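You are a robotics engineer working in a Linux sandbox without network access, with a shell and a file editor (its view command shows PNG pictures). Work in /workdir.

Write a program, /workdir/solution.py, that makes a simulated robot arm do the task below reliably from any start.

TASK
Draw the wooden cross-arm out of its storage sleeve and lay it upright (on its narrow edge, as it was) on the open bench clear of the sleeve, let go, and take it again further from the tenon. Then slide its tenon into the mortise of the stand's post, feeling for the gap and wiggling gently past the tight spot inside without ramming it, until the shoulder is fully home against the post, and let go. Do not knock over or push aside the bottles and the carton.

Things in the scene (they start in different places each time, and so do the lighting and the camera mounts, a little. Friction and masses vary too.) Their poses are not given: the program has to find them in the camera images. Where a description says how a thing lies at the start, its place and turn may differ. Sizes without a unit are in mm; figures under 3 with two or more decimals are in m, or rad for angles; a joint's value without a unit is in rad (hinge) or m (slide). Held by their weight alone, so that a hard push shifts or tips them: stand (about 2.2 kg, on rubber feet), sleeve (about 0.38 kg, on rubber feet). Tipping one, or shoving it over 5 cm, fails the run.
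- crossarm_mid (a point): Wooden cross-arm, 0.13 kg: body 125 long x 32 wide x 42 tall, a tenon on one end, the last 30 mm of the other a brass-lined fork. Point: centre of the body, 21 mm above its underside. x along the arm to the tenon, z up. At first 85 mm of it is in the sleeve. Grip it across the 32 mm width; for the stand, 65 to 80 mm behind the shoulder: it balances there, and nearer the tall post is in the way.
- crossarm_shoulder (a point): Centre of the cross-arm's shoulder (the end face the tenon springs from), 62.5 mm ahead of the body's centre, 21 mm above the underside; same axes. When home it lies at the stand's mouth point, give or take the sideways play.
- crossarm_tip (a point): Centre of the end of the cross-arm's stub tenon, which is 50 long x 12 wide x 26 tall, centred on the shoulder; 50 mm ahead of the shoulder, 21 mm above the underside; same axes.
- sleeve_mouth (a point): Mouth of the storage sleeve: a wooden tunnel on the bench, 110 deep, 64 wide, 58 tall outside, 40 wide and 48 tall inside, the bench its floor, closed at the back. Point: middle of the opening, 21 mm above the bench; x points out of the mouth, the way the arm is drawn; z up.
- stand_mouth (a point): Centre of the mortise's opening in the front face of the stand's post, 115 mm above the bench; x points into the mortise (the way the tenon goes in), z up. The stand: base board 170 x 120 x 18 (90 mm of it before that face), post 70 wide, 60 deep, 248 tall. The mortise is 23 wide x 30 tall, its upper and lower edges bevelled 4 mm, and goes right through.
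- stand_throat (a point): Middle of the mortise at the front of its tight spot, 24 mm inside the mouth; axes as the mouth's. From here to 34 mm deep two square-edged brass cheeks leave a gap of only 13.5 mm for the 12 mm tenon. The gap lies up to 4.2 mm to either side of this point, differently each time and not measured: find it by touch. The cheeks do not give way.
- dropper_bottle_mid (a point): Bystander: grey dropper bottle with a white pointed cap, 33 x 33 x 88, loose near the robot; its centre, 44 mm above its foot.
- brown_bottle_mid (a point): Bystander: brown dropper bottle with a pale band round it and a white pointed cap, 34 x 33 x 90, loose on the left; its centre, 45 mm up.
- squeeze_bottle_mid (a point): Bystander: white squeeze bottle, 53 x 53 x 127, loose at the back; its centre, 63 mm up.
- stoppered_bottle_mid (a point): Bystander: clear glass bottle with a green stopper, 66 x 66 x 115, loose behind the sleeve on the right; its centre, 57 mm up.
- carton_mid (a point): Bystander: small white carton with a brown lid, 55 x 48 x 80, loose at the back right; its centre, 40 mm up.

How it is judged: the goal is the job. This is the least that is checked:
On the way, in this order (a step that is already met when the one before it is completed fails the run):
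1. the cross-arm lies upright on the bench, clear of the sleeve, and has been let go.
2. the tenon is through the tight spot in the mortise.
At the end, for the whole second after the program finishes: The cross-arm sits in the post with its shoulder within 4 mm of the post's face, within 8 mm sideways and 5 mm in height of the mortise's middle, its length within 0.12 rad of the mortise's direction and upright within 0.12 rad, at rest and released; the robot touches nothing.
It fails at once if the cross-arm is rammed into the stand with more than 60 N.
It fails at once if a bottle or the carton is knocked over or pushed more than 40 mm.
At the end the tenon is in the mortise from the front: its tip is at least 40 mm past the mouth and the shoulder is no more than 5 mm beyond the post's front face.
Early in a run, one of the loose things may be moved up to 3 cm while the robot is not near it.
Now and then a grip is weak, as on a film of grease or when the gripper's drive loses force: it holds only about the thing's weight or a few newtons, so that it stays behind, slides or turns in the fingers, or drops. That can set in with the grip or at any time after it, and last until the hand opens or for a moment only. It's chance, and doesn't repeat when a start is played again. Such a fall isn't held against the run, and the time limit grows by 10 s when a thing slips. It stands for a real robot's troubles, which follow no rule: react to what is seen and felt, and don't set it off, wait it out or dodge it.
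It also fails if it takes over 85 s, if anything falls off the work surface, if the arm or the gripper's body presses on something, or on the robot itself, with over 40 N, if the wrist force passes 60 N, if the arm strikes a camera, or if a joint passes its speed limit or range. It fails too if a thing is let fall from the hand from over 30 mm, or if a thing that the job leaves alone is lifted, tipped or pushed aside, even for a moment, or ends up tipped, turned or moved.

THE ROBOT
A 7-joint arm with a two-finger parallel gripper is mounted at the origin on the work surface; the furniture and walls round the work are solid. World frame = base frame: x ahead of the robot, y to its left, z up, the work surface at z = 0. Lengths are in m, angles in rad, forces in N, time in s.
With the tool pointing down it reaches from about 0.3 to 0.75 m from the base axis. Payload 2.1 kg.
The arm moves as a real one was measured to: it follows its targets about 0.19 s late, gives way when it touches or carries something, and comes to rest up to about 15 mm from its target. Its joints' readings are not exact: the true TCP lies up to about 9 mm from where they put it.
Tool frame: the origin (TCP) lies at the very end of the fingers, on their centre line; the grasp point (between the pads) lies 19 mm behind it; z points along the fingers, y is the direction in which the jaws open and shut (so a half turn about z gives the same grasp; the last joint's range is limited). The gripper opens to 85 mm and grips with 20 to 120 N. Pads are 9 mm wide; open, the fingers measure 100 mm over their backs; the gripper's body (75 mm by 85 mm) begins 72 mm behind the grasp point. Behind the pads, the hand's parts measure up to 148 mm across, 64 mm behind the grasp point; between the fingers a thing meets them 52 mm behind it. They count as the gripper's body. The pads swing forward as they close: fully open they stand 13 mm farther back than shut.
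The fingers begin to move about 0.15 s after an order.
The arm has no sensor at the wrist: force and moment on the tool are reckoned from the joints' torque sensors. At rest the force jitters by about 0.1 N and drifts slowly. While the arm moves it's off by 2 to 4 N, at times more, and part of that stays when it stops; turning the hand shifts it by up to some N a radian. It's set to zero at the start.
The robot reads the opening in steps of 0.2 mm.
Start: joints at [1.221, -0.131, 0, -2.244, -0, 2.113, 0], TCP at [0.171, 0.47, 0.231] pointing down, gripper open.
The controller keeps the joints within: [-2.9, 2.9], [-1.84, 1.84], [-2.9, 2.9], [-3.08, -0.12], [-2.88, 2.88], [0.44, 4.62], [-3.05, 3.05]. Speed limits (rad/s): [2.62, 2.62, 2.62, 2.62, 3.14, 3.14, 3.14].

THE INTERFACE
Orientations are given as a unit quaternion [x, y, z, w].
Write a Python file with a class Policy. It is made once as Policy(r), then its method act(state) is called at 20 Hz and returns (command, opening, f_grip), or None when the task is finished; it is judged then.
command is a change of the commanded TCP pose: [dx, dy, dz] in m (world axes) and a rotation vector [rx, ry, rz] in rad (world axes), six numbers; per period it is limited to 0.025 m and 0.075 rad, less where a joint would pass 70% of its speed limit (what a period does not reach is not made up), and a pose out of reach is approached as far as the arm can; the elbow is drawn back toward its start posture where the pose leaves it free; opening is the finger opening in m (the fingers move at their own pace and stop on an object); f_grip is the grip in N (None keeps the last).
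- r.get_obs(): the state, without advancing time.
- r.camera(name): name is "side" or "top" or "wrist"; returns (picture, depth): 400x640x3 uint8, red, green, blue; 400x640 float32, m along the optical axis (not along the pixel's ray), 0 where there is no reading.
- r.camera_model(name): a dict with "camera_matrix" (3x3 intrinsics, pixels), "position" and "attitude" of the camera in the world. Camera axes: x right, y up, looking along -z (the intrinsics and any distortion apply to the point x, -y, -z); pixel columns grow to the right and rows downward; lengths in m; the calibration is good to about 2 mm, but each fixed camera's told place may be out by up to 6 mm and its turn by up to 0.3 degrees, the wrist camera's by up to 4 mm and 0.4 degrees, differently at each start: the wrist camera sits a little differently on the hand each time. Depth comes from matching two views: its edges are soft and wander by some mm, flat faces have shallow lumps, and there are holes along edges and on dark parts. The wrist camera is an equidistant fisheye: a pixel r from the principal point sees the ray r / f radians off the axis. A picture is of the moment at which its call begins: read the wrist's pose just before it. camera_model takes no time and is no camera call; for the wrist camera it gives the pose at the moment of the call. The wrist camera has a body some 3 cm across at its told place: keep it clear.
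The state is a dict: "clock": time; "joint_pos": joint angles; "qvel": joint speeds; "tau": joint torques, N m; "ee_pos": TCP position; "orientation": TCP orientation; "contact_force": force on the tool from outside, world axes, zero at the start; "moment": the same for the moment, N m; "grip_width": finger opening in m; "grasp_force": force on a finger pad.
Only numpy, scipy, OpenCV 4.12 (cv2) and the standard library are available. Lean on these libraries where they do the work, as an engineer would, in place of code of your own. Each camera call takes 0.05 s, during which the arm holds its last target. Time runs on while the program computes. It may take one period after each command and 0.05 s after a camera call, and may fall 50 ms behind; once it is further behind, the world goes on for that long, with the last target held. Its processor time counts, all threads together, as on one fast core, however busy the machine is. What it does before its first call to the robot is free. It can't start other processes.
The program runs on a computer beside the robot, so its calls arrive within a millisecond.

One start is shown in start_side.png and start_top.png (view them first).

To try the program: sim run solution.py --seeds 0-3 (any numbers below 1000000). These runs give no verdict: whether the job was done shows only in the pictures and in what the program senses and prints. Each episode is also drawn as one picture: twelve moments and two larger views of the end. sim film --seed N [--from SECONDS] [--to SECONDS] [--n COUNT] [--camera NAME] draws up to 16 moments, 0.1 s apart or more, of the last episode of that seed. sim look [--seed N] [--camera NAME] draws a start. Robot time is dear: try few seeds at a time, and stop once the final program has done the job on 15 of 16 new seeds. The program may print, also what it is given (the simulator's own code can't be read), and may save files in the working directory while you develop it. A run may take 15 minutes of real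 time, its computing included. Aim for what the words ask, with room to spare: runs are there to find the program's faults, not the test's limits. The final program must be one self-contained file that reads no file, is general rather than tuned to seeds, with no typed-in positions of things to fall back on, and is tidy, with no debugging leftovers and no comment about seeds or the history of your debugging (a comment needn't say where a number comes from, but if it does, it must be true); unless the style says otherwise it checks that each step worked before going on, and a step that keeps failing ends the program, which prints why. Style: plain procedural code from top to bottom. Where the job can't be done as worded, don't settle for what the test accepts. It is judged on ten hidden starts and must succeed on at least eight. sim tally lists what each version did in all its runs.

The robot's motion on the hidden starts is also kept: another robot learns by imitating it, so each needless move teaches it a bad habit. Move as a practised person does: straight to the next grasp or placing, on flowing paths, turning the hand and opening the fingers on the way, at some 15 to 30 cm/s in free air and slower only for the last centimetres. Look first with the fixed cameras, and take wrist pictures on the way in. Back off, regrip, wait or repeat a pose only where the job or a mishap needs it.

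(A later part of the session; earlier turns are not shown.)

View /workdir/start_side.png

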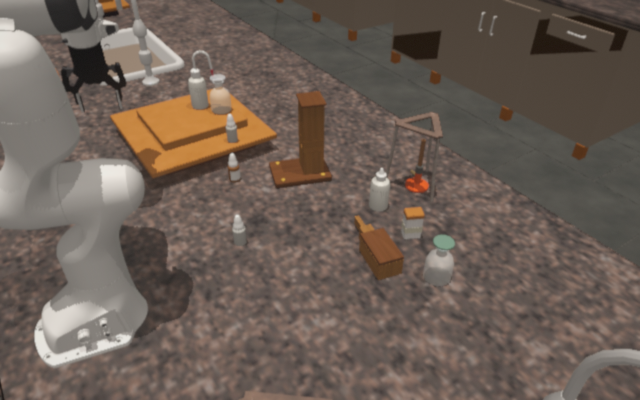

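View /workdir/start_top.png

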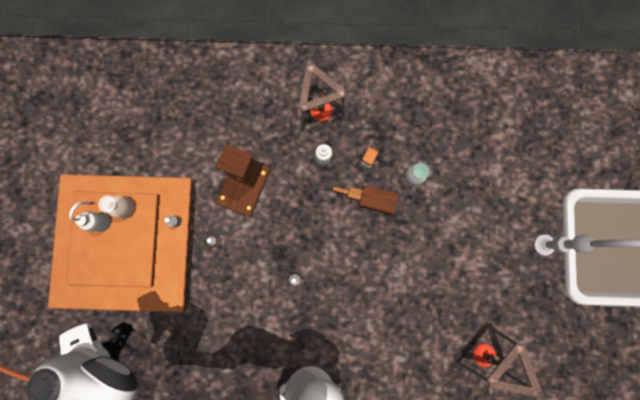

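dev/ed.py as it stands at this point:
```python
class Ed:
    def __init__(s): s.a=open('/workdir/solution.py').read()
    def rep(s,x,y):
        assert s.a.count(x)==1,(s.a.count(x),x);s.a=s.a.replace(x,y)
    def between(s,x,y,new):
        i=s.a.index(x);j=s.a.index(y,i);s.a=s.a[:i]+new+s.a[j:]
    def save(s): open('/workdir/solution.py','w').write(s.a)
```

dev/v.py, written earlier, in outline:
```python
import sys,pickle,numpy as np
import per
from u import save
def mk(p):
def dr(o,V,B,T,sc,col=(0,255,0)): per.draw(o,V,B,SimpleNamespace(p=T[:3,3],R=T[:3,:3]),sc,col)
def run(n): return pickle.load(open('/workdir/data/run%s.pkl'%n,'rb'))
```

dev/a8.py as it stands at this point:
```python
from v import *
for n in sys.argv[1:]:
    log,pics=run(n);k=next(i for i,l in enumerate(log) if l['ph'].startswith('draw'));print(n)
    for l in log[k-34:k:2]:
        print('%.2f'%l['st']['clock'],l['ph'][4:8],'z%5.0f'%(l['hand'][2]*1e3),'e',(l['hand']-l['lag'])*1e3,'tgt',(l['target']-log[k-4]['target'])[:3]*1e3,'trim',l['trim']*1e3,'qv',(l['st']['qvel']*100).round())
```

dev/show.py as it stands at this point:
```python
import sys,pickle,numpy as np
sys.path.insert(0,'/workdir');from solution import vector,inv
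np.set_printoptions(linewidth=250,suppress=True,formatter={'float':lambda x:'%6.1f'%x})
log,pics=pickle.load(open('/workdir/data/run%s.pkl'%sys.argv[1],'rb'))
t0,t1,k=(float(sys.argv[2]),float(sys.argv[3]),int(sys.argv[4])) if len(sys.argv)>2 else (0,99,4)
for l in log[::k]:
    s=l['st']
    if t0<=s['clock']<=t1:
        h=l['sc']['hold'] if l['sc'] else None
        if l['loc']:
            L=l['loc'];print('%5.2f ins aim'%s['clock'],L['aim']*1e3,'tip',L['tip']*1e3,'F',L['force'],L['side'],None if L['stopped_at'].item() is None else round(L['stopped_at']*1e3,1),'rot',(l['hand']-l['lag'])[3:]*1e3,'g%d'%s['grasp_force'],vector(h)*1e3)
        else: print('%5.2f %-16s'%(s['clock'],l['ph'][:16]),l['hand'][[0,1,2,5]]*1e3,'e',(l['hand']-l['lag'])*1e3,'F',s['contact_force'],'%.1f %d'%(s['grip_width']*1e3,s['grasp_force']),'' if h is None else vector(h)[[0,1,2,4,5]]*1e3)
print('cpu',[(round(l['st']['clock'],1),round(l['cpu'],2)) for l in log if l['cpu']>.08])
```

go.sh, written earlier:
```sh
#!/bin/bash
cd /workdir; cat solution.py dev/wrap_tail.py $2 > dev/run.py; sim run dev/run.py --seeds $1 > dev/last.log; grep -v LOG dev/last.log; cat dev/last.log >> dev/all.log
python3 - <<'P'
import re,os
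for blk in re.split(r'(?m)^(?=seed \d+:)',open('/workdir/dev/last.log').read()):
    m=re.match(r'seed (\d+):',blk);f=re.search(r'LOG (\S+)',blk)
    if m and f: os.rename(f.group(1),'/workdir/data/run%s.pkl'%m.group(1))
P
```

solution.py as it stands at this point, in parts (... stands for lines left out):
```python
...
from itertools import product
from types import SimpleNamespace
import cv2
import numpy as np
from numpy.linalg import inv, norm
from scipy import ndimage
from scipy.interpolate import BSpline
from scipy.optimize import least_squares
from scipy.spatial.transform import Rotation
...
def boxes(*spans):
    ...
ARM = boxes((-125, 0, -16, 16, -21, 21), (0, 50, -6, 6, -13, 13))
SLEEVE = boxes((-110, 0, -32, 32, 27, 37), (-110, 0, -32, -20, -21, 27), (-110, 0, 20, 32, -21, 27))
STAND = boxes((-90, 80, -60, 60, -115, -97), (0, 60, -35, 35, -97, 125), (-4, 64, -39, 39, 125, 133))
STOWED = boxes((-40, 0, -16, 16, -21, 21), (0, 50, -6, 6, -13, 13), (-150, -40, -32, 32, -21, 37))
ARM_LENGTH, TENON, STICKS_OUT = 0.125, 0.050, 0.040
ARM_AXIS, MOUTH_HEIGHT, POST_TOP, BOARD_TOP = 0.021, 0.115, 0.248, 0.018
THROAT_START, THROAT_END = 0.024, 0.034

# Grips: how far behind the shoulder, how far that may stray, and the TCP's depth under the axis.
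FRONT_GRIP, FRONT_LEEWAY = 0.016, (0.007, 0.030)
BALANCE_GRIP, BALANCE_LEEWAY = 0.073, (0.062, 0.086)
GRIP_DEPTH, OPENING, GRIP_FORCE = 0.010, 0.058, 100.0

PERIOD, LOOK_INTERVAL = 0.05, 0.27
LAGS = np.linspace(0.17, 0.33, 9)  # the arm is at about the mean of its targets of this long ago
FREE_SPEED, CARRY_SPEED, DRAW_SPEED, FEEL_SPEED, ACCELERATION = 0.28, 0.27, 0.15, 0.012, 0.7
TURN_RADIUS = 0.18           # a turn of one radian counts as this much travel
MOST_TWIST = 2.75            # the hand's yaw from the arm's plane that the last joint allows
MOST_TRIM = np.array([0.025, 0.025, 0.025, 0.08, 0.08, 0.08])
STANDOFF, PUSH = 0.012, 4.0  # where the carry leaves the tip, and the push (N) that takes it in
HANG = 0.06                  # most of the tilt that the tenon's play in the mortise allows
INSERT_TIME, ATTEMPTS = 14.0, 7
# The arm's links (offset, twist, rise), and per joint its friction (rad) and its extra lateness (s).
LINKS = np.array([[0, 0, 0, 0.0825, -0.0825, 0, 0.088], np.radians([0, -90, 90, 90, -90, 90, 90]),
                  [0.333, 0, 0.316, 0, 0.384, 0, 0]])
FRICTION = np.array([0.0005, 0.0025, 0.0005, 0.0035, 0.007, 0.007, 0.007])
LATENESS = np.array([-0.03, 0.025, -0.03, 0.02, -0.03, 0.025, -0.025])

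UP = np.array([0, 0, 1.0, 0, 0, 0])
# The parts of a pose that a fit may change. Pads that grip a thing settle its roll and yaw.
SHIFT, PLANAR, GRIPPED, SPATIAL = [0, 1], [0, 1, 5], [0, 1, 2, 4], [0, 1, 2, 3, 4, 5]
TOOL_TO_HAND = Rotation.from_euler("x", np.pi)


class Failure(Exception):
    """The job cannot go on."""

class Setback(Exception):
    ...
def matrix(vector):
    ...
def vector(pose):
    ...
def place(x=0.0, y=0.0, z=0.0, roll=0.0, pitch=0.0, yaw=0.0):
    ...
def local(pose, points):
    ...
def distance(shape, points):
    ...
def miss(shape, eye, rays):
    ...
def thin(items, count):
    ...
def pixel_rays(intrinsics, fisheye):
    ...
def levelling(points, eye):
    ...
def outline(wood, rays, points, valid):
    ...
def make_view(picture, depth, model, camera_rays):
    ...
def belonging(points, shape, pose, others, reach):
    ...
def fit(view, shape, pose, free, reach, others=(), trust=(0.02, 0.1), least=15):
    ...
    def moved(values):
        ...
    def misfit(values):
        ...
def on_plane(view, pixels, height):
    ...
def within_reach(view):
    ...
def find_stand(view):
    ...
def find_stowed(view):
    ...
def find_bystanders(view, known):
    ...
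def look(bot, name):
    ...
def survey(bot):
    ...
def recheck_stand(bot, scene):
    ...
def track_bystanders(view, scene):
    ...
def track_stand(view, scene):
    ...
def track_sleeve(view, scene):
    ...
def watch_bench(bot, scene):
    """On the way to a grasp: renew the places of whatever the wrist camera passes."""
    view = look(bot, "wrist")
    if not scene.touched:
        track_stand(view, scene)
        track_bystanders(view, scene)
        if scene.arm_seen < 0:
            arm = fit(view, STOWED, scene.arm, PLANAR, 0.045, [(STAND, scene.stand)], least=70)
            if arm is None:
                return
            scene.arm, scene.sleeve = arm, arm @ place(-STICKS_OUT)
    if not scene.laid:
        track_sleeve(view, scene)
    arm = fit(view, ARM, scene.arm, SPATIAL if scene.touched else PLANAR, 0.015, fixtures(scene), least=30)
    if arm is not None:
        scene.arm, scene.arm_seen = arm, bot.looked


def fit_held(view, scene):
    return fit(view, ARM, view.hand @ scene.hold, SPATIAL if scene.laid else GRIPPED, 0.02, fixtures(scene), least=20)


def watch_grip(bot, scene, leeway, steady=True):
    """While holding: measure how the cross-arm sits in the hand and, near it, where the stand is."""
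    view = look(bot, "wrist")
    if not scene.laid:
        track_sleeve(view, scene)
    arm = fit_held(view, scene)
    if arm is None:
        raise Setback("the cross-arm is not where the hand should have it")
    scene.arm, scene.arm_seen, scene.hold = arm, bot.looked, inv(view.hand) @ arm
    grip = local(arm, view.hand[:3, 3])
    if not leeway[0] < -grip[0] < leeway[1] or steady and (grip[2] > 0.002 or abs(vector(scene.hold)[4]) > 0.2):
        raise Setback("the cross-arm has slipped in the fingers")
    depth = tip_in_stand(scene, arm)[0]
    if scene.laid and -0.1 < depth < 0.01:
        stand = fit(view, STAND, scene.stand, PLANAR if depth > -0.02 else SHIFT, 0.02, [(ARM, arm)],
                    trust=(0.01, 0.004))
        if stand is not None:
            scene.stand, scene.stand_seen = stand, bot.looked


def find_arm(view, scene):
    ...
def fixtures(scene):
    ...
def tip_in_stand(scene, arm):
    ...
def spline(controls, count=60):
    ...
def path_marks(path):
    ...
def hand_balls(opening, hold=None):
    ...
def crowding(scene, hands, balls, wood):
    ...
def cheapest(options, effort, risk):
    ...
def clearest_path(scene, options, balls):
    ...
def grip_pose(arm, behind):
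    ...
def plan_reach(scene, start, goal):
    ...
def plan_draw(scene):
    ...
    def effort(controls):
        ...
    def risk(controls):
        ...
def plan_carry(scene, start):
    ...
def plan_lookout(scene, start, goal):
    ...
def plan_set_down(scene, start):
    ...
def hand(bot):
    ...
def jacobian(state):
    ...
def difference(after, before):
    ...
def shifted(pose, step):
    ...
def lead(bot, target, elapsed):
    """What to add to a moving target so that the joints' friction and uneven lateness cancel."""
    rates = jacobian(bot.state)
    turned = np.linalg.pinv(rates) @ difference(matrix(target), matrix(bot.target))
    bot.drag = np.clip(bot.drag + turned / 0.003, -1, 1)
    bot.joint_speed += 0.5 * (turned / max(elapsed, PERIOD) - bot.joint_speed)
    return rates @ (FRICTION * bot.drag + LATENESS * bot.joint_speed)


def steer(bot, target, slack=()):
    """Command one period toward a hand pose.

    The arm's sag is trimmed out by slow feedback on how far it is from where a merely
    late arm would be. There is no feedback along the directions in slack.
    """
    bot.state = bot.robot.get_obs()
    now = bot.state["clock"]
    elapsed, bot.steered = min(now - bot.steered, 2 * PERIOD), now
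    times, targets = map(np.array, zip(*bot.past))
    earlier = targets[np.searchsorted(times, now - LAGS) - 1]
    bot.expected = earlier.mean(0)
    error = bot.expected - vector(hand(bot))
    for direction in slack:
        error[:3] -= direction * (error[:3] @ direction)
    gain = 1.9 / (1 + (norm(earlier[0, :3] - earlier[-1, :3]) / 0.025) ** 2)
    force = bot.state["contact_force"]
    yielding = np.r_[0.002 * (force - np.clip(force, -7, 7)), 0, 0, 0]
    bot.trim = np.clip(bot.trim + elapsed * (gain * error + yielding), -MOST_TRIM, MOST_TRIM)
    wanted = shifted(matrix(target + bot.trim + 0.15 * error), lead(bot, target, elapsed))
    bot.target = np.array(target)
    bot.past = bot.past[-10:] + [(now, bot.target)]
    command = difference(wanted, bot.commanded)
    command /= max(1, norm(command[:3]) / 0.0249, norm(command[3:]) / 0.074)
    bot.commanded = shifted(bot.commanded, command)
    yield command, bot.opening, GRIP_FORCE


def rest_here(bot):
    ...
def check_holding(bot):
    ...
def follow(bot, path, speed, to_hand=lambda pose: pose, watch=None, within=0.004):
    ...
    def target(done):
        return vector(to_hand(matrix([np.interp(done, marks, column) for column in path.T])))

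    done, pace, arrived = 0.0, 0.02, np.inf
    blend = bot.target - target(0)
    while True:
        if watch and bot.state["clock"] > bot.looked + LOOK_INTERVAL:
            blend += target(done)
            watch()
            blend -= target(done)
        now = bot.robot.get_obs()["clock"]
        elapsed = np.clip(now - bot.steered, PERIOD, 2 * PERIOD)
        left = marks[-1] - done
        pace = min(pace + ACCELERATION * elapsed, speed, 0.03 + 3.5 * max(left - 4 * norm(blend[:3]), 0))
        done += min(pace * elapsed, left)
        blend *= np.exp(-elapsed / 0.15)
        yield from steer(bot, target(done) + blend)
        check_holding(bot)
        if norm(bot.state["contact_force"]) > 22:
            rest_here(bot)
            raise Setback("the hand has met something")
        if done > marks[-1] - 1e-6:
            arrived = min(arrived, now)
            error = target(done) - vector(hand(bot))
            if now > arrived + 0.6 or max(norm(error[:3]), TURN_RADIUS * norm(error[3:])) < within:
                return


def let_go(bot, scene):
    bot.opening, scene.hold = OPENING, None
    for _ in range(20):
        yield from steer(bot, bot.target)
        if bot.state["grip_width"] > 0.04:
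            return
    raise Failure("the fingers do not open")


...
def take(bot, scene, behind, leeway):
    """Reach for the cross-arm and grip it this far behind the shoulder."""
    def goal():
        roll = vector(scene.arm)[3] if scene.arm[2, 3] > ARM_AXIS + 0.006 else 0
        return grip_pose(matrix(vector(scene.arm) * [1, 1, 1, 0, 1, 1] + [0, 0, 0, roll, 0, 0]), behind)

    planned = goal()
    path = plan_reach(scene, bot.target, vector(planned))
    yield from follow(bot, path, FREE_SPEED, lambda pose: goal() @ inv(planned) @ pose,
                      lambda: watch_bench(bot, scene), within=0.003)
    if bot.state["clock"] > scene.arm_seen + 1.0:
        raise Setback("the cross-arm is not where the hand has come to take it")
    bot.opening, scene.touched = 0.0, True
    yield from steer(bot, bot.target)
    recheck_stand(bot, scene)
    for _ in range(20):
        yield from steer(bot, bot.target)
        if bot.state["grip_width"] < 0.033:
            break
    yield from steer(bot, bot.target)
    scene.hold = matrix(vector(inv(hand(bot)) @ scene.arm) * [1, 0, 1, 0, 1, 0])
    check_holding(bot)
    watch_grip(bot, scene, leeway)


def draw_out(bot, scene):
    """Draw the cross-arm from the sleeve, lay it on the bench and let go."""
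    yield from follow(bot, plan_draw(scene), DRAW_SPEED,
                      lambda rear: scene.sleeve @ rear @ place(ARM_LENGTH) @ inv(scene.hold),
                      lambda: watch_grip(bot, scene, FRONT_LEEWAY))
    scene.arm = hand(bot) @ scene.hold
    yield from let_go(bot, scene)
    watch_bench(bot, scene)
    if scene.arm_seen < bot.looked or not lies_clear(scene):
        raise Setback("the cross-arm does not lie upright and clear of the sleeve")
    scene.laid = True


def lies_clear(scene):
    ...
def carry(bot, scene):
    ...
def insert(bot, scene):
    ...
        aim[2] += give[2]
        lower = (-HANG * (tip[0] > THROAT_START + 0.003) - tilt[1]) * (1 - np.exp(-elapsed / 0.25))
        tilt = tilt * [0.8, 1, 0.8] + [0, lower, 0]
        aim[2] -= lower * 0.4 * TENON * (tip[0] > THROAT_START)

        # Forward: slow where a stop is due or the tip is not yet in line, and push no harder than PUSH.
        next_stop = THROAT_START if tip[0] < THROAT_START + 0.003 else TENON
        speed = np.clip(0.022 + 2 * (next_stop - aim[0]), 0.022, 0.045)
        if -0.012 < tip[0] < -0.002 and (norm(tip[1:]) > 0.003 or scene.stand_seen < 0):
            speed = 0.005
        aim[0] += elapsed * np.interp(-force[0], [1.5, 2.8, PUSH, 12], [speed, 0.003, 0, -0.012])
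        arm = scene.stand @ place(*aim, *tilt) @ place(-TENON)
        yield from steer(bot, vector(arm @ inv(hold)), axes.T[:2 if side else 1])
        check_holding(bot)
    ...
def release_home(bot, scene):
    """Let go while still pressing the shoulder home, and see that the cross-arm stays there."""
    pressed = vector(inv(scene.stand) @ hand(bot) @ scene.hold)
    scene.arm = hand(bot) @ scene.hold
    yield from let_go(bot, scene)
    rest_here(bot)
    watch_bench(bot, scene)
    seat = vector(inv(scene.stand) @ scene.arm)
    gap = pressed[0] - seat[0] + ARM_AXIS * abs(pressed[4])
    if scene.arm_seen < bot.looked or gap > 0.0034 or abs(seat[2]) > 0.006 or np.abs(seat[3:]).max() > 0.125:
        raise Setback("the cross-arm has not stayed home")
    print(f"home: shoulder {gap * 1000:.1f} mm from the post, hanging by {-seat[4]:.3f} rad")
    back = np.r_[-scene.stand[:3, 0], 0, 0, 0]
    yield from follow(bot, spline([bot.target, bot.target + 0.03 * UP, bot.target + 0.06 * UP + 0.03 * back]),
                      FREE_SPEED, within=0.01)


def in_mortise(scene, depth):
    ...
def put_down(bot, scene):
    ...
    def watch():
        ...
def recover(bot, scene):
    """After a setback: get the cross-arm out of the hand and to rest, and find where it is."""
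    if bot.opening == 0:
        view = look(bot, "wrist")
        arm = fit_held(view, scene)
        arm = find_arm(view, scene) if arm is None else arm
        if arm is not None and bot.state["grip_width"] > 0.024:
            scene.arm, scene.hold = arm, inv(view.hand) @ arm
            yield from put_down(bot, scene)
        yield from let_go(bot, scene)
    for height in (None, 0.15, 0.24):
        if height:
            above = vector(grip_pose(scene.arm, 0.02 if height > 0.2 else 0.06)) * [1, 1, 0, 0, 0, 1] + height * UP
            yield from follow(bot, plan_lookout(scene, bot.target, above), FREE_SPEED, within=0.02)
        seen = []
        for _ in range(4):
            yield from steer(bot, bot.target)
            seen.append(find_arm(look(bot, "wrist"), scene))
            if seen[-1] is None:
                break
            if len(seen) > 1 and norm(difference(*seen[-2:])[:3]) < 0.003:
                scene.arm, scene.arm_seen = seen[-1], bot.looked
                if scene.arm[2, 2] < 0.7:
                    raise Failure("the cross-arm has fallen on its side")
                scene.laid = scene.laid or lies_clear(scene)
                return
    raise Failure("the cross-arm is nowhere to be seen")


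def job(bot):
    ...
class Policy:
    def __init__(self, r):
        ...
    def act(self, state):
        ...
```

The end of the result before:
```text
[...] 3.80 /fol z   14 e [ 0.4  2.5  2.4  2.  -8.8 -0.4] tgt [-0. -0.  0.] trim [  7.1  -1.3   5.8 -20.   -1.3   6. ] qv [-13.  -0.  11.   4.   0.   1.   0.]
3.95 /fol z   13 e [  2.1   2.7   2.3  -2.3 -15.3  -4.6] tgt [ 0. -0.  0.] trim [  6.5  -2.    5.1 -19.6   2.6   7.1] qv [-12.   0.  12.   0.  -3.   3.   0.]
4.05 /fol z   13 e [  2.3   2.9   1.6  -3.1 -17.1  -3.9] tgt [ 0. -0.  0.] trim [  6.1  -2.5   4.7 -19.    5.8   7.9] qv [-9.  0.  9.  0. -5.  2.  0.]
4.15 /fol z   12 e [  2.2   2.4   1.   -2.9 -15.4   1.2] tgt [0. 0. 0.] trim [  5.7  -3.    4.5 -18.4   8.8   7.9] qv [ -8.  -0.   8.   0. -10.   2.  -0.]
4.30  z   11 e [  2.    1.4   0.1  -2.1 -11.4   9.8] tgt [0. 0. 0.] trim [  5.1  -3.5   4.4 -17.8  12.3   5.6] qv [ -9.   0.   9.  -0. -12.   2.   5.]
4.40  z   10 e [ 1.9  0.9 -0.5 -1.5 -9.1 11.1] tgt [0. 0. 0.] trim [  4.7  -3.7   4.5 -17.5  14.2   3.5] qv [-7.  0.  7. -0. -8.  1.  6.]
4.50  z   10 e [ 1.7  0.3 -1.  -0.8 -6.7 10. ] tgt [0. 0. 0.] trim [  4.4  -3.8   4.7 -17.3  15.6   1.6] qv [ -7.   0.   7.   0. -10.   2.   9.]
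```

```bash
cd /workdir/dev; cat > id4.py <<'E'
import sys,pickle,numpy as np
sys.path.insert(0,'/workdir');from solution import *
np.set_printoptions(precision=1,suppress=True,linewidth=200)
W=np.array([1,1,1,.2,.2,.2]);seeds=list(map(int,sys.argv[1:]));runs=[]
for n in seeds:
    log,_=pickle.load(open('../data/run%d.pkl'%n,'rb'));log=log[:-1];t=np.array([l['st']['clock'] for l in log])
    b=SimpleNamespace(drag=np.zeros(7),joint_speed=np.zeros(7),target=log[0]['target']);C=[]
    for i,l in enumerate(log):
        b.state=l['st'];w=shifted(matrix(l['target']+l['trim']+.15*(l['lag']-l['hand'])),lead(b,l['target'],min(t[i]-t[max(i-1,0)],.1)));b.target=l['target'];C.append(vector(w))
    runs.append((log,t,np.array(C)))
for d in(.02,.06,.1,.14):
  XX=[];YY=[];T=[]
  for k,(log,t,C) in enumerate(runs):
    qv=np.array([l['st']['qvel'] for l in log]);qa=np.gradient(qv,t,axis=0)
    for i,l in enumerate(log):
        s=l['st']
        if t[i]<.6 or not l['ph'].endswith('follow') or 'release' in l['ph']:continue
        h=np.r_[s['ee_pos'],(Rotation.from_quat(s['orientation'])*TOOL_TO_HAND).as_euler('xyz')]
        c=C[np.searchsorted(t,t[i]-d+np.linspace(-.049,.049,10)*min(1,d/.05))-1].mean(0)
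        e=difference(matrix(h),matrix(c));J=jacobian(s);off=np.zeros((6,7*len(seeds)));off[:,7*k:7*k+7]=J
        XX.append(np.c_[J*np.tanh(qv[i]/.02),J*qv[i],J*qa[i],J[:,1]*qa[i,3],J[:,3]*qa[i,1],J[:,0]*qa[i,2],J[:,2]*qa[i,0],J[:,5]*qa[i,3],J[:,5]*qa[i,1],J[:,4]*qa[i,0],off]*W[:,None]);YY.append(e*W);T.append((k,t[i]))
  A=np.vstack(XX);Y=np.array(YY);c=np.linalg.solve(A.T@A+1e-3*np.eye(A.shape[1]),A.T@Y.ravel());r=(Y.ravel()-A@c).reshape(-1,6)
  print(d,'\n',(c*1e3).reshape(-1,7)[:5],'\n rms',np.sqrt((r**2).mean(0))/W*1e3)
  if d==.1:
    for (k,tt),x in zip(T,r):
        if k==0 and 3<tt<4.2:print('     %.2f'%tt,x/W*1e3)
E
python3 id4.py 1 5 6 14
```

```text
0.02 
 [[  -1.3   -9.7   -4.7   -9.2  -13.1   -5.3  -13.2]
 [-164.5 -221.8 -170.4 -213.4 -159.6 -286.7 -184.7]
 [   1.7  -25.1  -17.7  -19.1   -3.2   -9.5   -9.3]
 [   0.7   -4.1    5.3  -14.6    9.    -3.4    6.5]
 [   0.3   11.4    4.     7.     7.5    2.7   -4.2]] 
 rms [ 5.4  5.7  5.5 10.2 11.1 12.5]
0.06 
 [[  -0.8   -8.7   -3.8   -8.2  -12.3   -6.3  -11.8]
 [-136.  -196.3 -138.7 -189.1 -136.1 -243.3 -154. ]
 [  -6.3  -20.8  -13.   -15.7   -0.6   -8.2   -6.3]
 [   1.1   -3.2    2.2   -5.4    7.    -2.6    2.2]
 [   1.2   10.3    3.1    6.1    5.1    2.6   -1.2]] 
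 rms [4.1 3.5 4.4 9.2 9.8 7.2]
0.1 
 [[  -0.2   -7.4   -2.5   -7.   -11.2   -7.4  -10.6]
 [-102.7 -165.6 -104.  -159.6 -109.  -195.8 -117.9]
 [ -10.6  -15.7   -9.2  -10.5    2.4   -5.7   -1.9]
 [   2.3   -2.3    1.8    1.5    4.7   -1.8   -2. ]
 [   1.6    9.6    2.5    5.4    3.4    2.2    1.3]] 
 rms [3.2 2.3 3.5 8.9 9.  5.2]
     3.05 [ -2.2  -0.9   6.2   4.4 -10.9 -11.8]
     3.10 [-1.6  0.5  4.7  9.9 -9.3 -8.4]
     3.15 [-5.   1.7  5.8  0.1  1.4 -2.9]
     3.20 [-4.6  1.  10.9 -8.7 -0.2 -0.9]
     3.25 [-1.7  0.  12.7 -9.8 -7.  -3.5]
     3.35 [  1.1   5.   10.4 -10.  -11.9  -0.9]
     3.40 [-1.5  6.4  1.5 -7.8 -4.3 -0.1]
     3.45 [ -3.6   3.8  -0.1 -16.4   3.1   4.2]
     3.50 [ -2.3   2.   -0.1 -22.3  -0.4   6.2]
     3.55 [ -3.    2.4  -3.4 -19.7   1.9  -1.2]
     3.65 [ -3.7   2.5  -2.6 -17.1   5.6  -7.9]
     3.70 [ -3.1   2.5  -1.2 -14.5   5.6  -7.8]
     3.75 [ -2.8   2.6   0.7 -11.2   5.5  -5.7]
     3.80 [-1.3  2.8  2.8 -8.2  1.6 -4.7]
     3.85 [-1.1  2.9  3.6 -5.8  2.6 -5.4]
     3.95 [ -0.2   0.7   5.4 -11.1   8.1  -5.7]
     4.00 [-0.4  0.4  4.6 -9.8  9.6 -5.6]
     4.05 [-1.   0.8  3.8 -6.3 11.  -0.3]
0.14 
 [[  -0.    -6.4   -1.7   -6.1  -11.3   -8.1  -10.9]
 [ -63.9 -130.5  -68.2 -124.8  -72.7 -152.2  -78. ]
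 [  -3.1  -10.2   -7.5   -4.1    3.9   -2.3    1.8]
 [   4.2   -0.9    5.    -1.3    2.6   -1.3   -1.8]
 [   1.6    9.7    2.3    5.1    2.9    1.8    1.4]] 
 rms [2.9 2.4 3.1 8.7 8.7 5.2]
```

```bash
cd /workdir/dev; python3 - <<'E'
from ed import Ed
e=Ed();rep=e.rep;between=e.between
rep("gain = 1.9 / (1 + (norm(earlier[0, :3] - earlier[-1, :3]) / 0.025) ** 2)","gain = 1.9 / (1 + (norm(target[:3] - earlier[-1, :3]) / 0.02) ** 2)")
rep("bot.drag = np.clip(bot.drag + turned / 0.003, -1, 1)","bot.drag = np.clip(bot.drag * np.exp(-elapsed / 0.8) + turned / 0.003, -1, 1)")
rep("0.03 + 3.5 * max(left","0.03 + 2.5 * max(left")
rep("max(norm(error[:3]), TURN_RADIUS * norm(error[3:])) < within","max(norm(error[:3]), 0.12 * norm(error[3:])) < within")
rep("0.010, 0.058, 100.0","0.010, 0.062, 100.0")
rep("# The parts of a pose that a fit may change. Pads that grip a thing settle its roll and yaw.\nSHIFT, PLANAR, GRIPPED, SPATIAL = [0, 1], [0, 1, 5], [0, 1, 2, 4], [0, 1, 2, 3, 4, 5]",
    "# The parts of a pose that a fit may change.\nSHIFT, PLANAR, UNTURNED, SPATIAL = [0, 1], [0, 1, 5], [0, 1, 2], [0, 1, 2, 3, 4, 5]")
between("def fit_held(","def watch_grip",'''def mostly_hidden(scene, arm):
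    """Whether so much of the cross-arm is in the sleeve that a picture says little of its tilt."""
    rear = local(scene.sleeve, (arm @ place(-ARM_LENGTH))[:3, 3])
    return -0.11 < rear[0] < -0.05 and abs(rear[1]) < 0.02


def fit_held(view, scene):
    """The cross-arm as the hand last held it or, failing that, wherever it has slipped to."""
    expected = view.hand @ scene.hold
    arm = fit(view, ARM, expected, UNTURNED if mostly_hidden(scene, expected) else SPATIAL, 0.02, fixtures(scene))
    return find_arm(view, scene) if arm is None else arm


''')
rep('''        arm = fit_held(view, scene)
        arm = find_arm(view, scene) if arm is None else arm
''','''        arm = fit_held(view, scene)
''')
rep("SPATIAL if scene.touched else PLANAR, 0.015, fixtures(scene), least=30)","PLANAR if mostly_hidden(scene, scene.arm) else SPATIAL, 0.015, fixtures(scene),\n              least=30)")
rep("speed = np.clip(0.022 + 2 * (next_stop - aim[0]), 0.022, 0.045)","speed = np.clip(0.022 + 2 * (next_stop - tip[0] - 0.011), 0.022, 0.045)")
rep('''    scene.arm = hand(bot) @ scene.hold
    yield from let_go(bot, scene)
    rest_here(bot)
''','''    scene.arm = hand(bot) @ scene.hold
    bot.target[:3] += 0.7 * (hand(bot)[:3, 3] - bot.target[:3])
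    yield from let_go(bot, scene, scene.stand[:3, :3].T)
    rest_here(bot)
''')
rep("def let_go(bot, scene):","def let_go(bot, scene, slack=()):")
rep('''    for _ in range(20):
        yield from steer(bot, bot.target)
        if bot.state["grip_width"] > 0.04''','''    for _ in range(20):
        yield from steer(bot, bot.target, slack)
        if bot.state["grip_width"] > 0.04''')
rep("gap > 0.0034","gap > 0.0038")
rep("Let go while still pressing the shoulder home,","Let go while easing the push on the shoulder,")
e.save()
E
cat >> wrap_tail.py <<'E'
_act2=Policy.act
def _b(s,st):
    c=_act2(s,st)
    if c is None and hasattr(s,'scene'):
        try:
            p=s.rr.pics[0];v0=make_view(*p[3],p[2],s.bot.rays['top']);v1=look(s.bot,'top');a=find_stowed(v0);st0=find_stand(v0)
            s0=fit(v0,SLEEVE,a@place(-.04),PLANAR,.01,[(ARM,a)]);s1=fit(v1,SLEEVE,s0,PLANAR,.03)
            ph=[l for l in s.log if l['ph']=='take/follow' and l['hand'][2]<.045 and not l['sc']['touched']]
            print('sleeve moved',None if s1 is None else (vector(inv(s0)@s1)*1e3).round(1)[[0,1,5]],'descent lateral %.1f'%max(abs(local(l['sc']['arm'],l['hand'][:3])[1])*1e3 for l in ph))
        except Exception as ex: print('stat',repr(ex))
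    return c
Policy.act=_b
E
./go.sh 1,7,8,10,11,13
```

```text
seed 1: ran (18.22 s, 1.47 s of it while the program computed)
  peaks (forces smoothed over 0.04 s; joint_speed as a share of its limit): {'wrist_N': 7.85, 'joint_speed': 0.42}
  printed:
    home: shoulder 2.5 mm from the post, hanging by 0.098 rad
    take@0.1 draw_out@5.2 take@7.0 carry@8.9 insert@11.3 release_home@14.3 @15.4
    weak [] rms [ 3.6  3.3  4.  11.  11.6  8.7] minz 8.6 entry [[0.1 1.2 0.5]] tip [48.4 -2.3  1.1] Fmax [4.  2.5 2.5]
    sleeve moved [-4.8 -3.2  0.1] descent lateral 13.3
seed 7: ran (16.12 s, 1.32 s of it while the program computed)
  peaks (forces smoothed over 0.04 s; joint_speed as a share of its limit): {'wrist_N': 9.79, 'joint_speed': 0.54}
  printed:
    home: shoulder 2.7 mm from the post, hanging by 0.097 rad
    take@0.1 draw_out@4.5 take@6.4 carry@7.8 insert@10.0 release_home@12.3 @13.5
    weak [] rms [ 3.4  3.3  3.1 11.7 11.  25.3] minz 10.4 entry [[-1.4 -0.4 -0.7]] tip [48.4 -1.9  0. ] Fmax [2.7 2.4 2.4]
    sleeve moved [-0.6  1.   2.5] descent lateral 9.5
seed 8: ran (17.5 s, 1.35 s of it while the program computed)
  peaks (forces smoothed over 0.04 s; joint_speed as a share of its limit): {'wrist_N': 8.19, 'joint_speed': 0.43}
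  printed:
    home: shoulder 3.0 mm from the post, hanging by 0.103 rad
    take@0.1 draw_out@4.8 take@6.7 carry@8.4 insert@10.4 release_home@13.8 @14.8
    weak [] rms [ 3.7  2.5  3.7 10.3 10.5 10.9] minz 5.2 entry [[-0.5 -0.1  0.3]] tip [48.2 -3.2  0.9] Fmax [5.1 3.3 2.1]
    sleeve moved [-2.9 -1.2  0.3] descent lateral 10.4
seed 10: ran (16.88 s, 1.43 s of it while the program computed)
  peaks (forces smoothed over 0.04 s; joint_speed as a share of its limit): {'wrist_N': 9.32, 'joint_speed': 0.55}
  printed:
    home: shoulder 2.5 mm from the post, hanging by 0.100 rad
    take@0.1 draw_out@4.8 take@7.0 carry@8.5 insert@10.7 release_home@13.1 @14.2
    weak [] rms [ 3.9  3.1  3.2 11.8 10.7 24.8] minz 8.3 entry [[-0.6 -0.6 -0.1]] tip [48.1 -0.4  1. ] Fmax [1.4 0.6 1.4]
    sleeve moved [ -1.1  -0.2 -15. ] descent lateral 10.5
seed 11: ran (17.77 s, 1.42 s of it while the program computed)
  peaks (forces smoothed over 0.04 s; joint_speed as a share of its limit): {'wrist_N': 10.63, 'joint_speed': 0.45}
  printed:
    home: shoulder 2.8 mm from the post, hanging by 0.100 rad
    take@0.1 draw_out@5.0 take@6.7 carry@8.1 insert@11.4 release_home@13.9 @15.1
    weak [] rms [ 2.5  3.9  3.   7.1 15.6  8.8] minz 4.7 entry [[ 2.6 -1.   1.2]] tip [47.3  0.4  0.4] Fmax [3.2 2.6 1.3]
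    sleeve moved [-2.4 -0.2  0.9] descent lateral 6.1
seed 13: ran (18.49 s, 1.29 s of it while the program computed)
  peaks (forces smoothed over 0.04 s; joint_speed as a share of its limit): {'wrist_N': 9.74, 'joint_speed': 0.48}
  printed:
    home: shoulder 2.9 mm from the post, hanging by 0.101 rad
    take@0.1 draw_out@4.5 take@6.3 carry@7.8 insert@10.1 release_home@14.8 @15.8
    weak [] rms [ 3.1  2.7  3.2  7.5 11.7 11.8] minz 5.2 entry [[-0.6 -1.8 -0.5]] tip [48.1 -3.5  2.1] Fmax [6.5 2.6 1.9]
    sleeve moved [ 0.5 -2.  -1.1] descent lateral 9.5
seed 1 drawn, picture: /workdir/pics/film_40_1.png
seed 7 drawn, picture: /workdir/pics/film_40_7.png
seed 8 drawn, picture: /workdir/pics/film_40_8.png
seed 10 drawn, picture: /workdir/pics/film_40_10.png
seed 11 drawn, picture: /workdir/pics/film_40_11.png
seed 13 drawn, picture: /workdir/pics/film_40_13.png
6 run
```

```bash
cd /workdir/dev; cat > a8.py <<'E'
from v import *
for n in sys.argv[1:]:
    log,pics=run(n);k=next(i for i,l in enumerate(log) if l['ph'].startswith('draw'));print(n)
    for i in range(max(k-60,1),k,2):
        l=log[i];J=jacobian(l['st']);m=max(np.abs(np.linalg.pinv(jacobian(log[j]['st']))@difference(matrix(log[j]['target']),matrix(log[j-1]['target']))/.05/np.array([2.62]*4+[3.14]*3)).max() for j in(i,i-1))
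        print('%.2f'%l['st']['clock'],'z%5.0f'%(l['hand'][2]*1e3),'e',(l['hand']-l['lag'])*1e3,'exp',(l['lag']-log[k-4]['target'])[:3]*1e3,'trim',l['trim']*1e3,'qv',(l['st']['qvel']*100).round(),'%.2f'%m)
E
python3 a8.py 1 8;python3 show.py 7 7.8 10.5 2
```

```text
1
1.60 z  208 e [ 0.3 -1.1 -3.8 13.7  1.8 -3.6] exp [-187.4  475.1  200.9] trim [ 0.   0.2  0.6 -1.6 -1.7  0.5] qv [-52. -21. -32. -14. -23.  -1. -62.] 0.36
1.70 z  206 e [ 0.1 -1.2 -3.7 13.3 -1.6 -3.8] exp [-178.4  452.   198.5] trim [ 0.1  0.2  0.7 -1.7 -1.6  0.6] qv [-46. -12. -33.  -8. -31.  -0. -63.] 0.19
1.85 z  202 e [-0.1 -2.6 -3.1 13.5 -0.5 -1.4] exp [-163.3  413.1  194.1] trim [ 0.1  0.2  0.7 -1.9 -1.6  0.6] qv [-53.   0. -37.  -0. -25.  -1. -73.] 0.38
1.95 z  199 e [-4.6  0.8 -2.7 19.2 -1.4 -4.7] exp [-152.2  384.3  190.4] trim [ 0.1  0.2  0.7 -2.  -1.6  0.6] qv [-43.   0. -30.   0. -18.   3. -61.] 0.19
2.05 z  196 e [-4.6  0.8 -2.1 14.2 -8.5 -1.3] exp [-143.3  361.2  187.3] trim [ 0.1  0.2  0.7 -2.1 -1.6  0.6] qv [-42.  10. -41.   7. -23.  20. -70.] 0.20
2.20 z  193 e [ -3.5   6.1   1.3   3.9 -24.1  -3.6] exp [-126.6  318.2  180.8] trim [ 0.1  0.2  0.7 -2.2 -1.4  0.6] qv [-40.  30. -37.  20.  -8.  20. -70.] 0.42
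2.30 z  190 e [ -2.1   4.5   1.7   1.6 -26.6  -5.3] exp [-118.3  296.7  177.4] trim [ 0.2  0.2  0.7 -2.2 -1.2  0.7] qv [-29.  38. -37.  23.  -7.  25. -70.] 0.22
2.45 z  184 e [  1.    3.5   2.3  -6.4 -29.1  -3.7] exp [-103.3  258.   170.6] trim [ 0.2  0.1  0.7 -2.1 -0.9  0.7] qv [-26.  57. -43.  34.   0.  30. -79.] 0.54
2.55 z  179 e [  0.    3.8   2.2  -9.  -18.8  -4.9] exp [-92.3 229.4 165.3] trim [ 0.2  0.1  0.7 -2.1 -0.7  0.8] qv [-18.  55. -34.  32.  -0.  23. -68.] 0.25
2.65 z  173 e [  1.    1.1   1.3 -11.5 -12.4   4.3] exp [-83.6 206.1 160.8] trim [ 0.2  0.1  0.7 -2.  -0.7  0.7] qv [ -8.  65. -50.  41.  25.  31. -98.] 0.25
2.80 z  165 e [  1.2   3.9   2.1 -12.3 -22.3  -7.7] exp [-68.  162.1 152. ] trim [ 0.1  0.1  0.6 -1.9 -0.5  0.8] qv [  -8.   77.  -43.   48.   57.   23. -100.] 0.54
2.90 z  160 e [  0.9   3.4   1.8 -10.4 -24.8 -18.1] exp [-58.9 138.8 146.8] trim [ 0.1  0.   0.6 -1.8 -0.3  0.9] qv [  -3.   81.  -37.   49.   82.   23. -100.] 0.31
3.05 z  151 e [  2.1   3.    3.2 -17.5 -34.  -15.7] exp [-42.6 101.3 137. ] trim [ 0.1  0.   0.6 -1.7  0.   1.1] qv [ -33.  107.   -8.   62.  107.   16. -118.] 0.79
3.15 z  144 e [ -0.    3.1   4.6 -16.5 -19.9 -12.2] exp [-31.   73.8 128.8] trim [ 0.1 -0.   0.6 -1.5  0.2  1.2] qv [-32. 101.   1.  57.  85.   5. -91.] 0.44
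3.25 z  136 e [  0.3   0.8   3.9 -14.2 -10.1 -10.7] exp [-22.2  51.9 121.1] trim [ 0.1 -0.   0.5 -1.4  0.3  1.2] qv [ -60.  109.   25.   67.  100.    2. -104.] 0.42
3.40 z  113 e [-1.7  2.2  0.9 -7.8  9.6 -7.8] exp [ -7.4  14.9 101.5] trim [ 0.1 -0.   0.5 -1.2  0.2  1.4] qv [-73.  94.  52.  42.  64.  15. -64.] 0.38
3.50 z   88 e [-6.6  4.1 -7.2  8.9 16.1 -7.4] exp [-2.4  2.2 84. ] trim [ 0.2 -0.1  0.6 -1.3 -0.   1.5] qv [-58.  71.  56.  12.  55.  33. -44.] 0.12
3.65 z   48 e [-10.2   3.5 -15.7  26.   13.5  -4.3] exp [-1.6  0.4 52.9] trim [ 0.5 -0.2  1.  -2.  -0.4  1.6] qv [-44.  40.  50.   2.  25.  31. -17.] 0.15
3.75 z   32 e [-11.6   3.7 -15.   31.7  11.7  -3. ] exp [-1.5  0.4 35.7] trim [ 1.  -0.4  1.7 -3.4 -1.   1.8] qv [-29.  21.  32.   3.  11.  19.  -8.] 0.06
3.85 z   24 e [ -9.8   3.8 -13.   27.5   8.3  -1.6] exp [-1.4  0.3 25.7] trim [ 1.7 -0.6  2.6 -5.3 -1.6  1.9] qv [-29.   8.  32.   5.   5.  15.  -6.] 0.05
4.00 z   19 e [-5.4  4.1 -4.8 15.9  0.4 -3.4] exp [-0.8  0.1 13.2] trim [ 2.5 -1.1  3.5 -7.7 -1.8  2.2] qv [-25.   0.  26.   3.   0.   8.  -1.] 0.07
4.10 z   18 e [-3.3  4.  -1.   9.6 -4.2 -4.3] exp [-0.6  0.1  8.1] trim [ 3.  -1.7  3.7 -9.1 -1.4  2.8] qv [-21.   0.  21.   2.   0.   8.  -2.] 0.01
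4.25 z   15 e [ -1.2   4.3   1.9   2.1 -10.4  -6.8] exp [-0.4  0.1  2.1] trim [  3.4  -2.7   3.3 -10.    0.9   4.4] qv [-20.   1.  21.   1.   0.   6.   0.] 0.00
4.35 z   13 e [ -0.4   5.    2.2  -0.7 -15.1  -8.9] exp [-0.2  0.1  0.1] trim [  3.5  -3.7   2.9 -10.    3.6   6. ] qv [-14.   0.  14.   1.  -0.   3.  -0.] 0.00
4.45 z   12 e [  0.1   4.9   1.4  -2.3 -17.3  -7.8] exp [-0.2  0.1 -0. ] trim [ 3.5 -4.6  2.6 -9.6  6.8  7.6] qv [-13.  -0.  13.   2.  -7.   3.  -0.] 0.00
4.60 z   11 e [  0.3   3.7   0.3  -2.  -15.5   2.8] exp [-0.1 -0.1 -0. ] trim [ 3.4 -5.8  2.4 -9.  11.4  7.6] qv [-14.   0.  12.   1. -11.   3.   0.] 0.00
4.70 z   11 e [ -0.1   2.6  -0.2  -1.2 -13.6   7.7] exp [-0.1 -0.1 -0. ] trim [ 3.4 -6.3  2.5 -8.7 14.1  6.3] qv [-11.   0.   9.   1. -12.   3.   4.] 0.00
4.85 z   10 e [-0.5  1.  -1.1  1.2 -8.3  9.2] exp [-0. -0.  0.] trim [ 3.5 -6.7  2.7 -8.9 16.8  3.7] qv [-11.  -0.  11.   1. -12.   3.  10.] 0.00
4.95 z    9 e [-0.5  0.6 -1.7  2.3 -6.1  8.1] exp [-0. -0.  0.] trim [ 3.6 -6.8  3.  -9.3 18.1  2. ] qv [ -9.  -0.   9.   1. -11.   2.  10.] 0.00
5.05 z    9 e [-0.3  0.3 -2.2  3.5 -3.6  6.8] exp [0. 0. 0.] trim [ 3.7 -6.9  3.4 -9.9 18.9  0.7] qv [-10.   0.  11.   1. -11.   2.  11.] 0.00
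8
1.15 z  216 e [ 0.6 -5.5 -2.5 14.3 17.3 -5.8] exp [-250.1  447.6  207.8] trim [ 0.   0.2  0.5 -0.9 -1.6  0.4] qv [-33. -29. -32. -28. -24.   1. -55.] 0.16
1.30 z  213 e [ 0.1 -3.6 -2.6 14.7 13.6 -5.9] exp [-228.   408.5  204.2] trim [ 0.   0.3  0.5 -1.  -1.8  0.4] qv [-39. -20. -31. -20. -18.   4. -56.] 0.34
1.40 z  210 e [ 0.1 -3.8 -2.8 16.1 10.9 -6.2] exp [-215.8  386.9  201.9] trim [ 0.   0.3  0.5 -1.2 -1.9  0.5] qv [-36. -14. -31. -14. -24.   5. -57.] 0.17
1.55 z  206 e [ 1.4 -4.1 -2.6 13.8  6.6 -3.9] exp [-195.4  350.6  197.1] trim [-0.   0.3  0.5 -1.3 -1.9  0.5] qv [-43.  -3. -35.  -7. -19.  10. -67.] 0.36
1.65 z  202 e [-0.7 -0.5 -2.2 15.5  3.1 -7.4] exp [-180.2  323.7  193.2] trim [-0.   0.3  0.5 -1.4 -2.   0.6] qv [-36.   0. -28.  -4. -14.   9. -57.] 0.19
1.75 z  199 e [-0.5 -1.2 -1.6 13.  -1.3 -3.7] exp [-168.1  302.2  189.7] trim [ 0.   0.3  0.6 -1.5 -2.   0.6] qv [-37.   4. -36.  -0. -18.  14. -67.] 0.19
1.90 z  192 e [ -2.8   0.9  -1.2  10.2 -12.4  -4.1] exp [-146.3  263.4  182.6] trim [ 0.   0.3  0.6 -1.6 -1.9  0.7] qv [-39.  16. -33.   1.  -7.  21. -66.] 0.37
2.00 z  187 e [ -4.3   0.9  -2.3   9.8 -16.7  -6.8] exp [-134.2  242.1  178.4] trim [ 0.   0.3  0.6 -1.7 -1.8  0.7] qv [-31.  23. -33.   9.  -6.  23. -64.] 0.20
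2.15 z  181 e [ -1.4   1.7  -0.7   0.6 -23.4  -3.2] exp [-114.4  204.   170.5] trim [ 0.1  0.3  0.6 -1.7 -1.6  0.7] qv [-34.  41. -38.  25.   0.  23. -76.] 0.40
2.25 z  176 e [ -1.9   2.7   0.5  -4.7 -17.1  -3.6] exp [-99.9 176.  164.2] trim [ 0.1  0.3  0.6 -1.7 -1.4  0.8] qv [-26.  42. -29.  25.  -0.  18. -61.] 0.22
2.35 z  170 e [ -0.2   0.4   0.4  -8.6 -13.3  -2.2] exp [-88.  154.3 158.9] trim [ 0.1  0.3  0.6 -1.6 -1.3  0.8] qv [-21.  55. -37.  33.  27.  24. -80.] 0.23
2.50 z  161 e [ -1.1   2.7   1.2  -7.1 -20.7  -5.7] exp [-66.  115.8 148.3] trim [ 0.1  0.3  0.6 -1.6 -1.1  0.8] qv [-25.  68. -26.  40.  45.  19. -83.] 0.51
2.60 z  153 e [ -0.9   2.    0.3  -5.6 -18.3  -8.1] exp [-54.4  94.7 141.9] trim [ 0.1  0.2  0.6 -1.5 -1.   0.9] qv [-23.  69. -20.  40.  59.  20. -91.] 0.29
2.75 z  141 e [  0.8   1.8   0.2  -9.7 -20.6  -8. ] exp [-34.9  59.7 129.3] trim [ 0.1  0.2  0.6 -1.4 -0.8  1. ] qv [ -45.   86.    0.   51.   73.   17. -101.] 0.68
2.85 z  130 e [ -1.4   2.1   0.5  -9.4 -10.5 -10.8] exp [-21.   34.3 118.1] trim [ 0.1  0.2  0.6 -1.3 -0.6  1.1] qv [-37.  81.   2.  44.  59.  14. -78.] 0.24
2.95 z  114 e [ -2.1   1.7  -2.9  -9.2  -6.5 -11.2] exp [-10.8  15.7 105.9] trim [ 0.1  0.2  0.6 -1.2 -0.6  1.2] qv [-51.  84.  26.  29.  75.  32. -81.] 0.17
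3.10 z   76 e [-8.1  2.1 -7.6  1.4  4.  -8.5] exp [-1.4 -0.7 72.9] trim [ 0.3  0.2  0.7 -1.2 -0.6  1.4] qv [-41.  66.  40.   6.  39.  36. -34.] 0.26
3.20 z   54 e [ -9.8  -0.3 -12.3  12.4  12.5  -5.9] exp [-1.1 -0.8 55. ] trim [ 0.5  0.2  1.  -1.5 -0.9  1.6] qv [-31.  47.  38.   3.  33.  33. -22.] 0.09
3.35 z   30 e [ -9.8   1.  -14.2  18.5  13.7  -3. ] exp [-1.  -0.7 33.1] trim [ 1.1  0.1  1.8 -2.4 -1.7  1.8] qv [-28.  24.  34.   3.  14.  21.  -8.] 0.11
3.45 z   22 e [ -9.    1.8 -10.5  18.8  11.8  -2.5] exp [-1.  -0.6 21.3] trim [ 1.7 -0.   2.6 -3.8 -2.5  1.9] qv [-21.  11.  23.   3.   6.  11.  -6.] 0.04
3.55 z   18 e [-6.9  2.  -7.2 14.7  7.4 -1.1] exp [-0.9 -0.5 14.3] trim [ 2.5 -0.2  3.4 -5.4 -3.4  2.1] qv [-24.   5.  24.   4.   3.  10.  -6.] 0.04
3.70 z   15 e [-4.2  1.7 -1.3  8.   1.  -4. ] exp [-0.5 -0.3  5.6] trim [ 3.4 -0.6  4.  -7.2 -3.9  2.7] qv [-21.   2.  20.   2.   0.   6.  -2.] 0.01
3.80 z   14 e [-3.1  1.6  1.   5.8 -2.8 -5.2] exp [-0.4 -0.3  2. ] trim [ 4.  -0.8  3.9 -8.4 -3.5  3.6] qv [-16.   1.  15.   2.   0.   3.  -2.] 0.00
3.95 z   13 e [-1.4  2.7  2.   3.2 -9.6 -7. ] exp [-0.2 -0.3  0.1] trim [ 4.5 -1.5  3.4 -9.4 -1.3  5.4] qv [-15.  -0.  15.   2.  -0.   2.   0.] 0.01
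4.05 z   13 e [ -0.5   3.6   1.7   1.9 -13.7  -8.2] exp [-0.1 -0.3 -0. ] trim [ 4.6 -2.2  3.  -9.8  1.2  7. ] qv [-10.  -0.  10.   1.   0.   2.   0.] 0.00
4.15 z   12 e [  0.    3.8   1.3   1.1 -15.2  -6.8] exp [-0.1 -0.2 -0. ] trim [  4.6  -2.9   2.8 -10.1   4.    8.4] qv [-10.   0.  10.   1.  -7.   2.  -0.] 0.00
4.30 z   12 e [  0.    3.    0.5   0.9 -13.    1.5] exp [ 0. -0. -0.] trim [  4.6  -3.8   2.5 -10.3   7.9   8.5] qv [-11.  -0.  10.   0.  -9.   2.   0.] 0.00
4.45 z   11 e [ -0.4   1.6  -0.1   1.4 -10.3   8.2] exp [ 0.1  0.  -0. ] trim [  4.7  -4.4   2.5 -10.7  11.    6.6] qv [-8.  0.  7. -0. -8.  1.  1.] 0.00
4.55 z   11 e [-0.5  0.8 -0.4  1.7 -8.4 10.4] exp [ 0.  0. -0.] trim [  4.8  -4.5   2.6 -11.   12.8   4.7] qv [-7. -0.  6.  0. -9.  1.  6.] 0.00
4.65 z   10 e [-0.5  0.3 -0.7  2.1 -5.8  9.8] exp [ 0.  0. -0.] trim [  4.9  -4.6   2.7 -11.3  14.    2.8] qv [ -8.  -0.   9.   0. -10.   1.   9.] 0.00
 7.85 carry/follow     [ 499.0   -3.5   11.4 1661.6] e [   0.8    1.6    0.5   -1.8   -1.6   -4.1] F [  -0.2    1.3    1.3] 28.9 99 [  71.7    0.4    9.2    2.7    6.6]
 7.95 carry/follow     [ 498.1   -3.8   12.4 1666.5] e [  -0.1    1.2   -0.6    5.7   -0.4    1.9] F [  -0.6    0.9   -1.0] 28.9 99 [  71.7    0.4    9.2    2.7    6.6]
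 8.10 carry/follow     [ 498.1   -2.3   23.2 1636.0] e [  -0.1    0.9   -6.4   16.3   -1.9   -5.0] F [  -0.4    0.6   -2.1] 28.9 99 [  71.6    0.3    9.3    2.9    5.8]
 8.20 carry/follow     [ 499.9    0.5   36.6 1586.0] e [   1.8   -0.0   -6.4   14.8   -3.8  -10.3] F [  -0.9   -1.3   -3.0] 28.9 99 [  71.6    0.3    9.3    2.9    5.8]
 8.35 carry/follow     [ 501.0   11.5   60.2 1421.2] e [   3.1   -2.0   -3.9   13.5   -4.7  -15.3] F [   1.3   -1.4   -0.8] 28.9 99 [  71.7    0.3    9.3    2.2    6.0]
 8.45 carry/follow     [ 501.2   23.0   73.1 1317.5] e [   3.5   -1.9   -2.3   11.0   -5.3   20.4] F [   0.1   -0.1   -0.7] 28.9 99 [  71.7    0.3    9.3    2.2    6.0]
 8.55 carry/follow     [ 500.6   33.7   81.0 1207.6] e [   3.2   -0.6   -0.9   10.5   -5.9   27.5] F [   0.1   -1.2    0.5] 28.9 99 [  71.7    0.3    9.3    2.2    6.0]
 8.70 carry/follow     [ 498.5   49.8   86.8 1009.4] e [   1.3   -2.2   -3.9   14.1   -2.0   44.5] F [  -0.1   -0.8   -1.3] 28.9 99 [  71.5    0.2    9.2    3.9    5.8]
 8.80 carry/follow     [ 498.0   59.7   89.3  904.4] e [   1.1   -2.3   -5.6   13.7   -0.7   58.3] F [  -0.1   -0.4   -1.9] 28.9 99 [  71.5    0.2    9.2    3.9    5.8]
 8.95 carry/follow     [ 498.5   75.1   93.5  707.8] e [   1.8   -4.6   -6.7   15.8    2.5   62.0] F [   0.3   -1.1   -1.4] 28.9 99 [  71.3    0.2    9.2    4.8    6.3]
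 9.05 carry/follow     [ 499.3   86.9   96.9  590.2] e [   2.8   -6.3   -6.3   15.1    3.3   92.3] F [   0.1    0.3   -1.6] 28.9 99 [  71.3    0.2    9.2    4.8    6.3]
 9.15 carry/follow     [ 499.7   97.7   99.8  473.7] e [   2.0   -6.4   -4.8   15.8    3.8   93.8] F [  -0.4   -0.6   -1.7] 28.9 99 [  71.3    0.2    9.2    4.8    6.3]
 9.30 carry/follow     [ 500.6  115.1  104.4  271.6] e [  -3.8   -8.4   -1.1   17.6    7.1   98.3] F [  -1.0   -1.9   -1.1] 28.9 99 [  71.5    0.3    9.4    1.3    7.2]
 9.40 carry/follow     [ 502.1  126.2  106.0  165.8] e [  -4.5   -7.0    0.5   17.1    8.0   94.5] F [  -1.0   -1.7   -1.5] 28.9 99 [  71.5    0.3    9.4    1.3    7.2]
 9.55 carry/follow     [ 505.3  142.6  106.0  -29.0] e [  -4.3   -3.2    0.5   16.5   12.6   37.1] F [  -1.1   -0.7   -0.9] 28.9 99 [  71.4    0.0    9.5   -0.1    6.9]
 9.65 carry/follow     [ 509.6  152.8  105.4 -122.5] e [  -3.1    0.2   -0.1   14.0   13.1   21.4] F [  -1.4   -0.5    0.0] 28.9 99 [  71.4    0.0    9.5   -0.1    6.9]
 9.75 carry/follow     [ 516.4  157.5  104.6 -163.1] e [  -0.8    2.2   -0.9   11.5   11.1   18.9] F [  -1.6   -1.9   -0.5] 28.9 99 [  71.4    0.0    9.5   -0.1    6.9]
 9.90 carry/follow     [ 527.5  157.3  103.3 -188.1] e [  -1.5    3.6   -2.2    4.4    8.9    4.9] F [  -0.4   -2.2   -0.7] 28.9 99 [  71.4    0.0    9.4    1.5    7.8]
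10.00 ins aim [  -9.7    0.2   -0.0] tip [ -21.3    3.2   -4.0] F [   0.0    0.0    0.0] 0 None rot [   1.6    8.1   -2.1] g99 [  71.4    0.0    9.4   11.5    1.5    7.8]
10.15 ins aim [  -2.8    0.0   -0.0] tip [ -17.8    0.7   -3.9] F [  -0.4   -0.1   -0.1] 0 None rot [   0.9    7.3   -9.9] g99 [  71.5    0.1    9.4   12.5    1.6    8.1]
10.25 ins aim [   1.7    0.0   -0.0] tip [ -12.6   -1.2   -3.0] F [  -0.5    0.0   -0.7] 0 None rot [   0.9    6.7  -13.3] g99 [  71.5    0.1    9.4   12.5    1.6    8.1]
10.35 ins aim [   6.2    0.0   -0.0] tip [  -8.6   -1.5   -1.9] F [   0.1   -0.1   -0.4] 0 None rot [   0.9    5.9  -16.0] g99 [  71.5    0.1    9.4   12.5    1.6    8.1]
10.50 ins aim [  12.9    0.0   -0.0] tip [  -1.4   -0.4   -0.7] F [   0.0    0.8    0.2] 0 None rot [   2.0    4.2   -8.6] g99 [  71.5    0.1    9.4   11.8    2.3    8.3]
cpu [(0.1, 0.12)]
```

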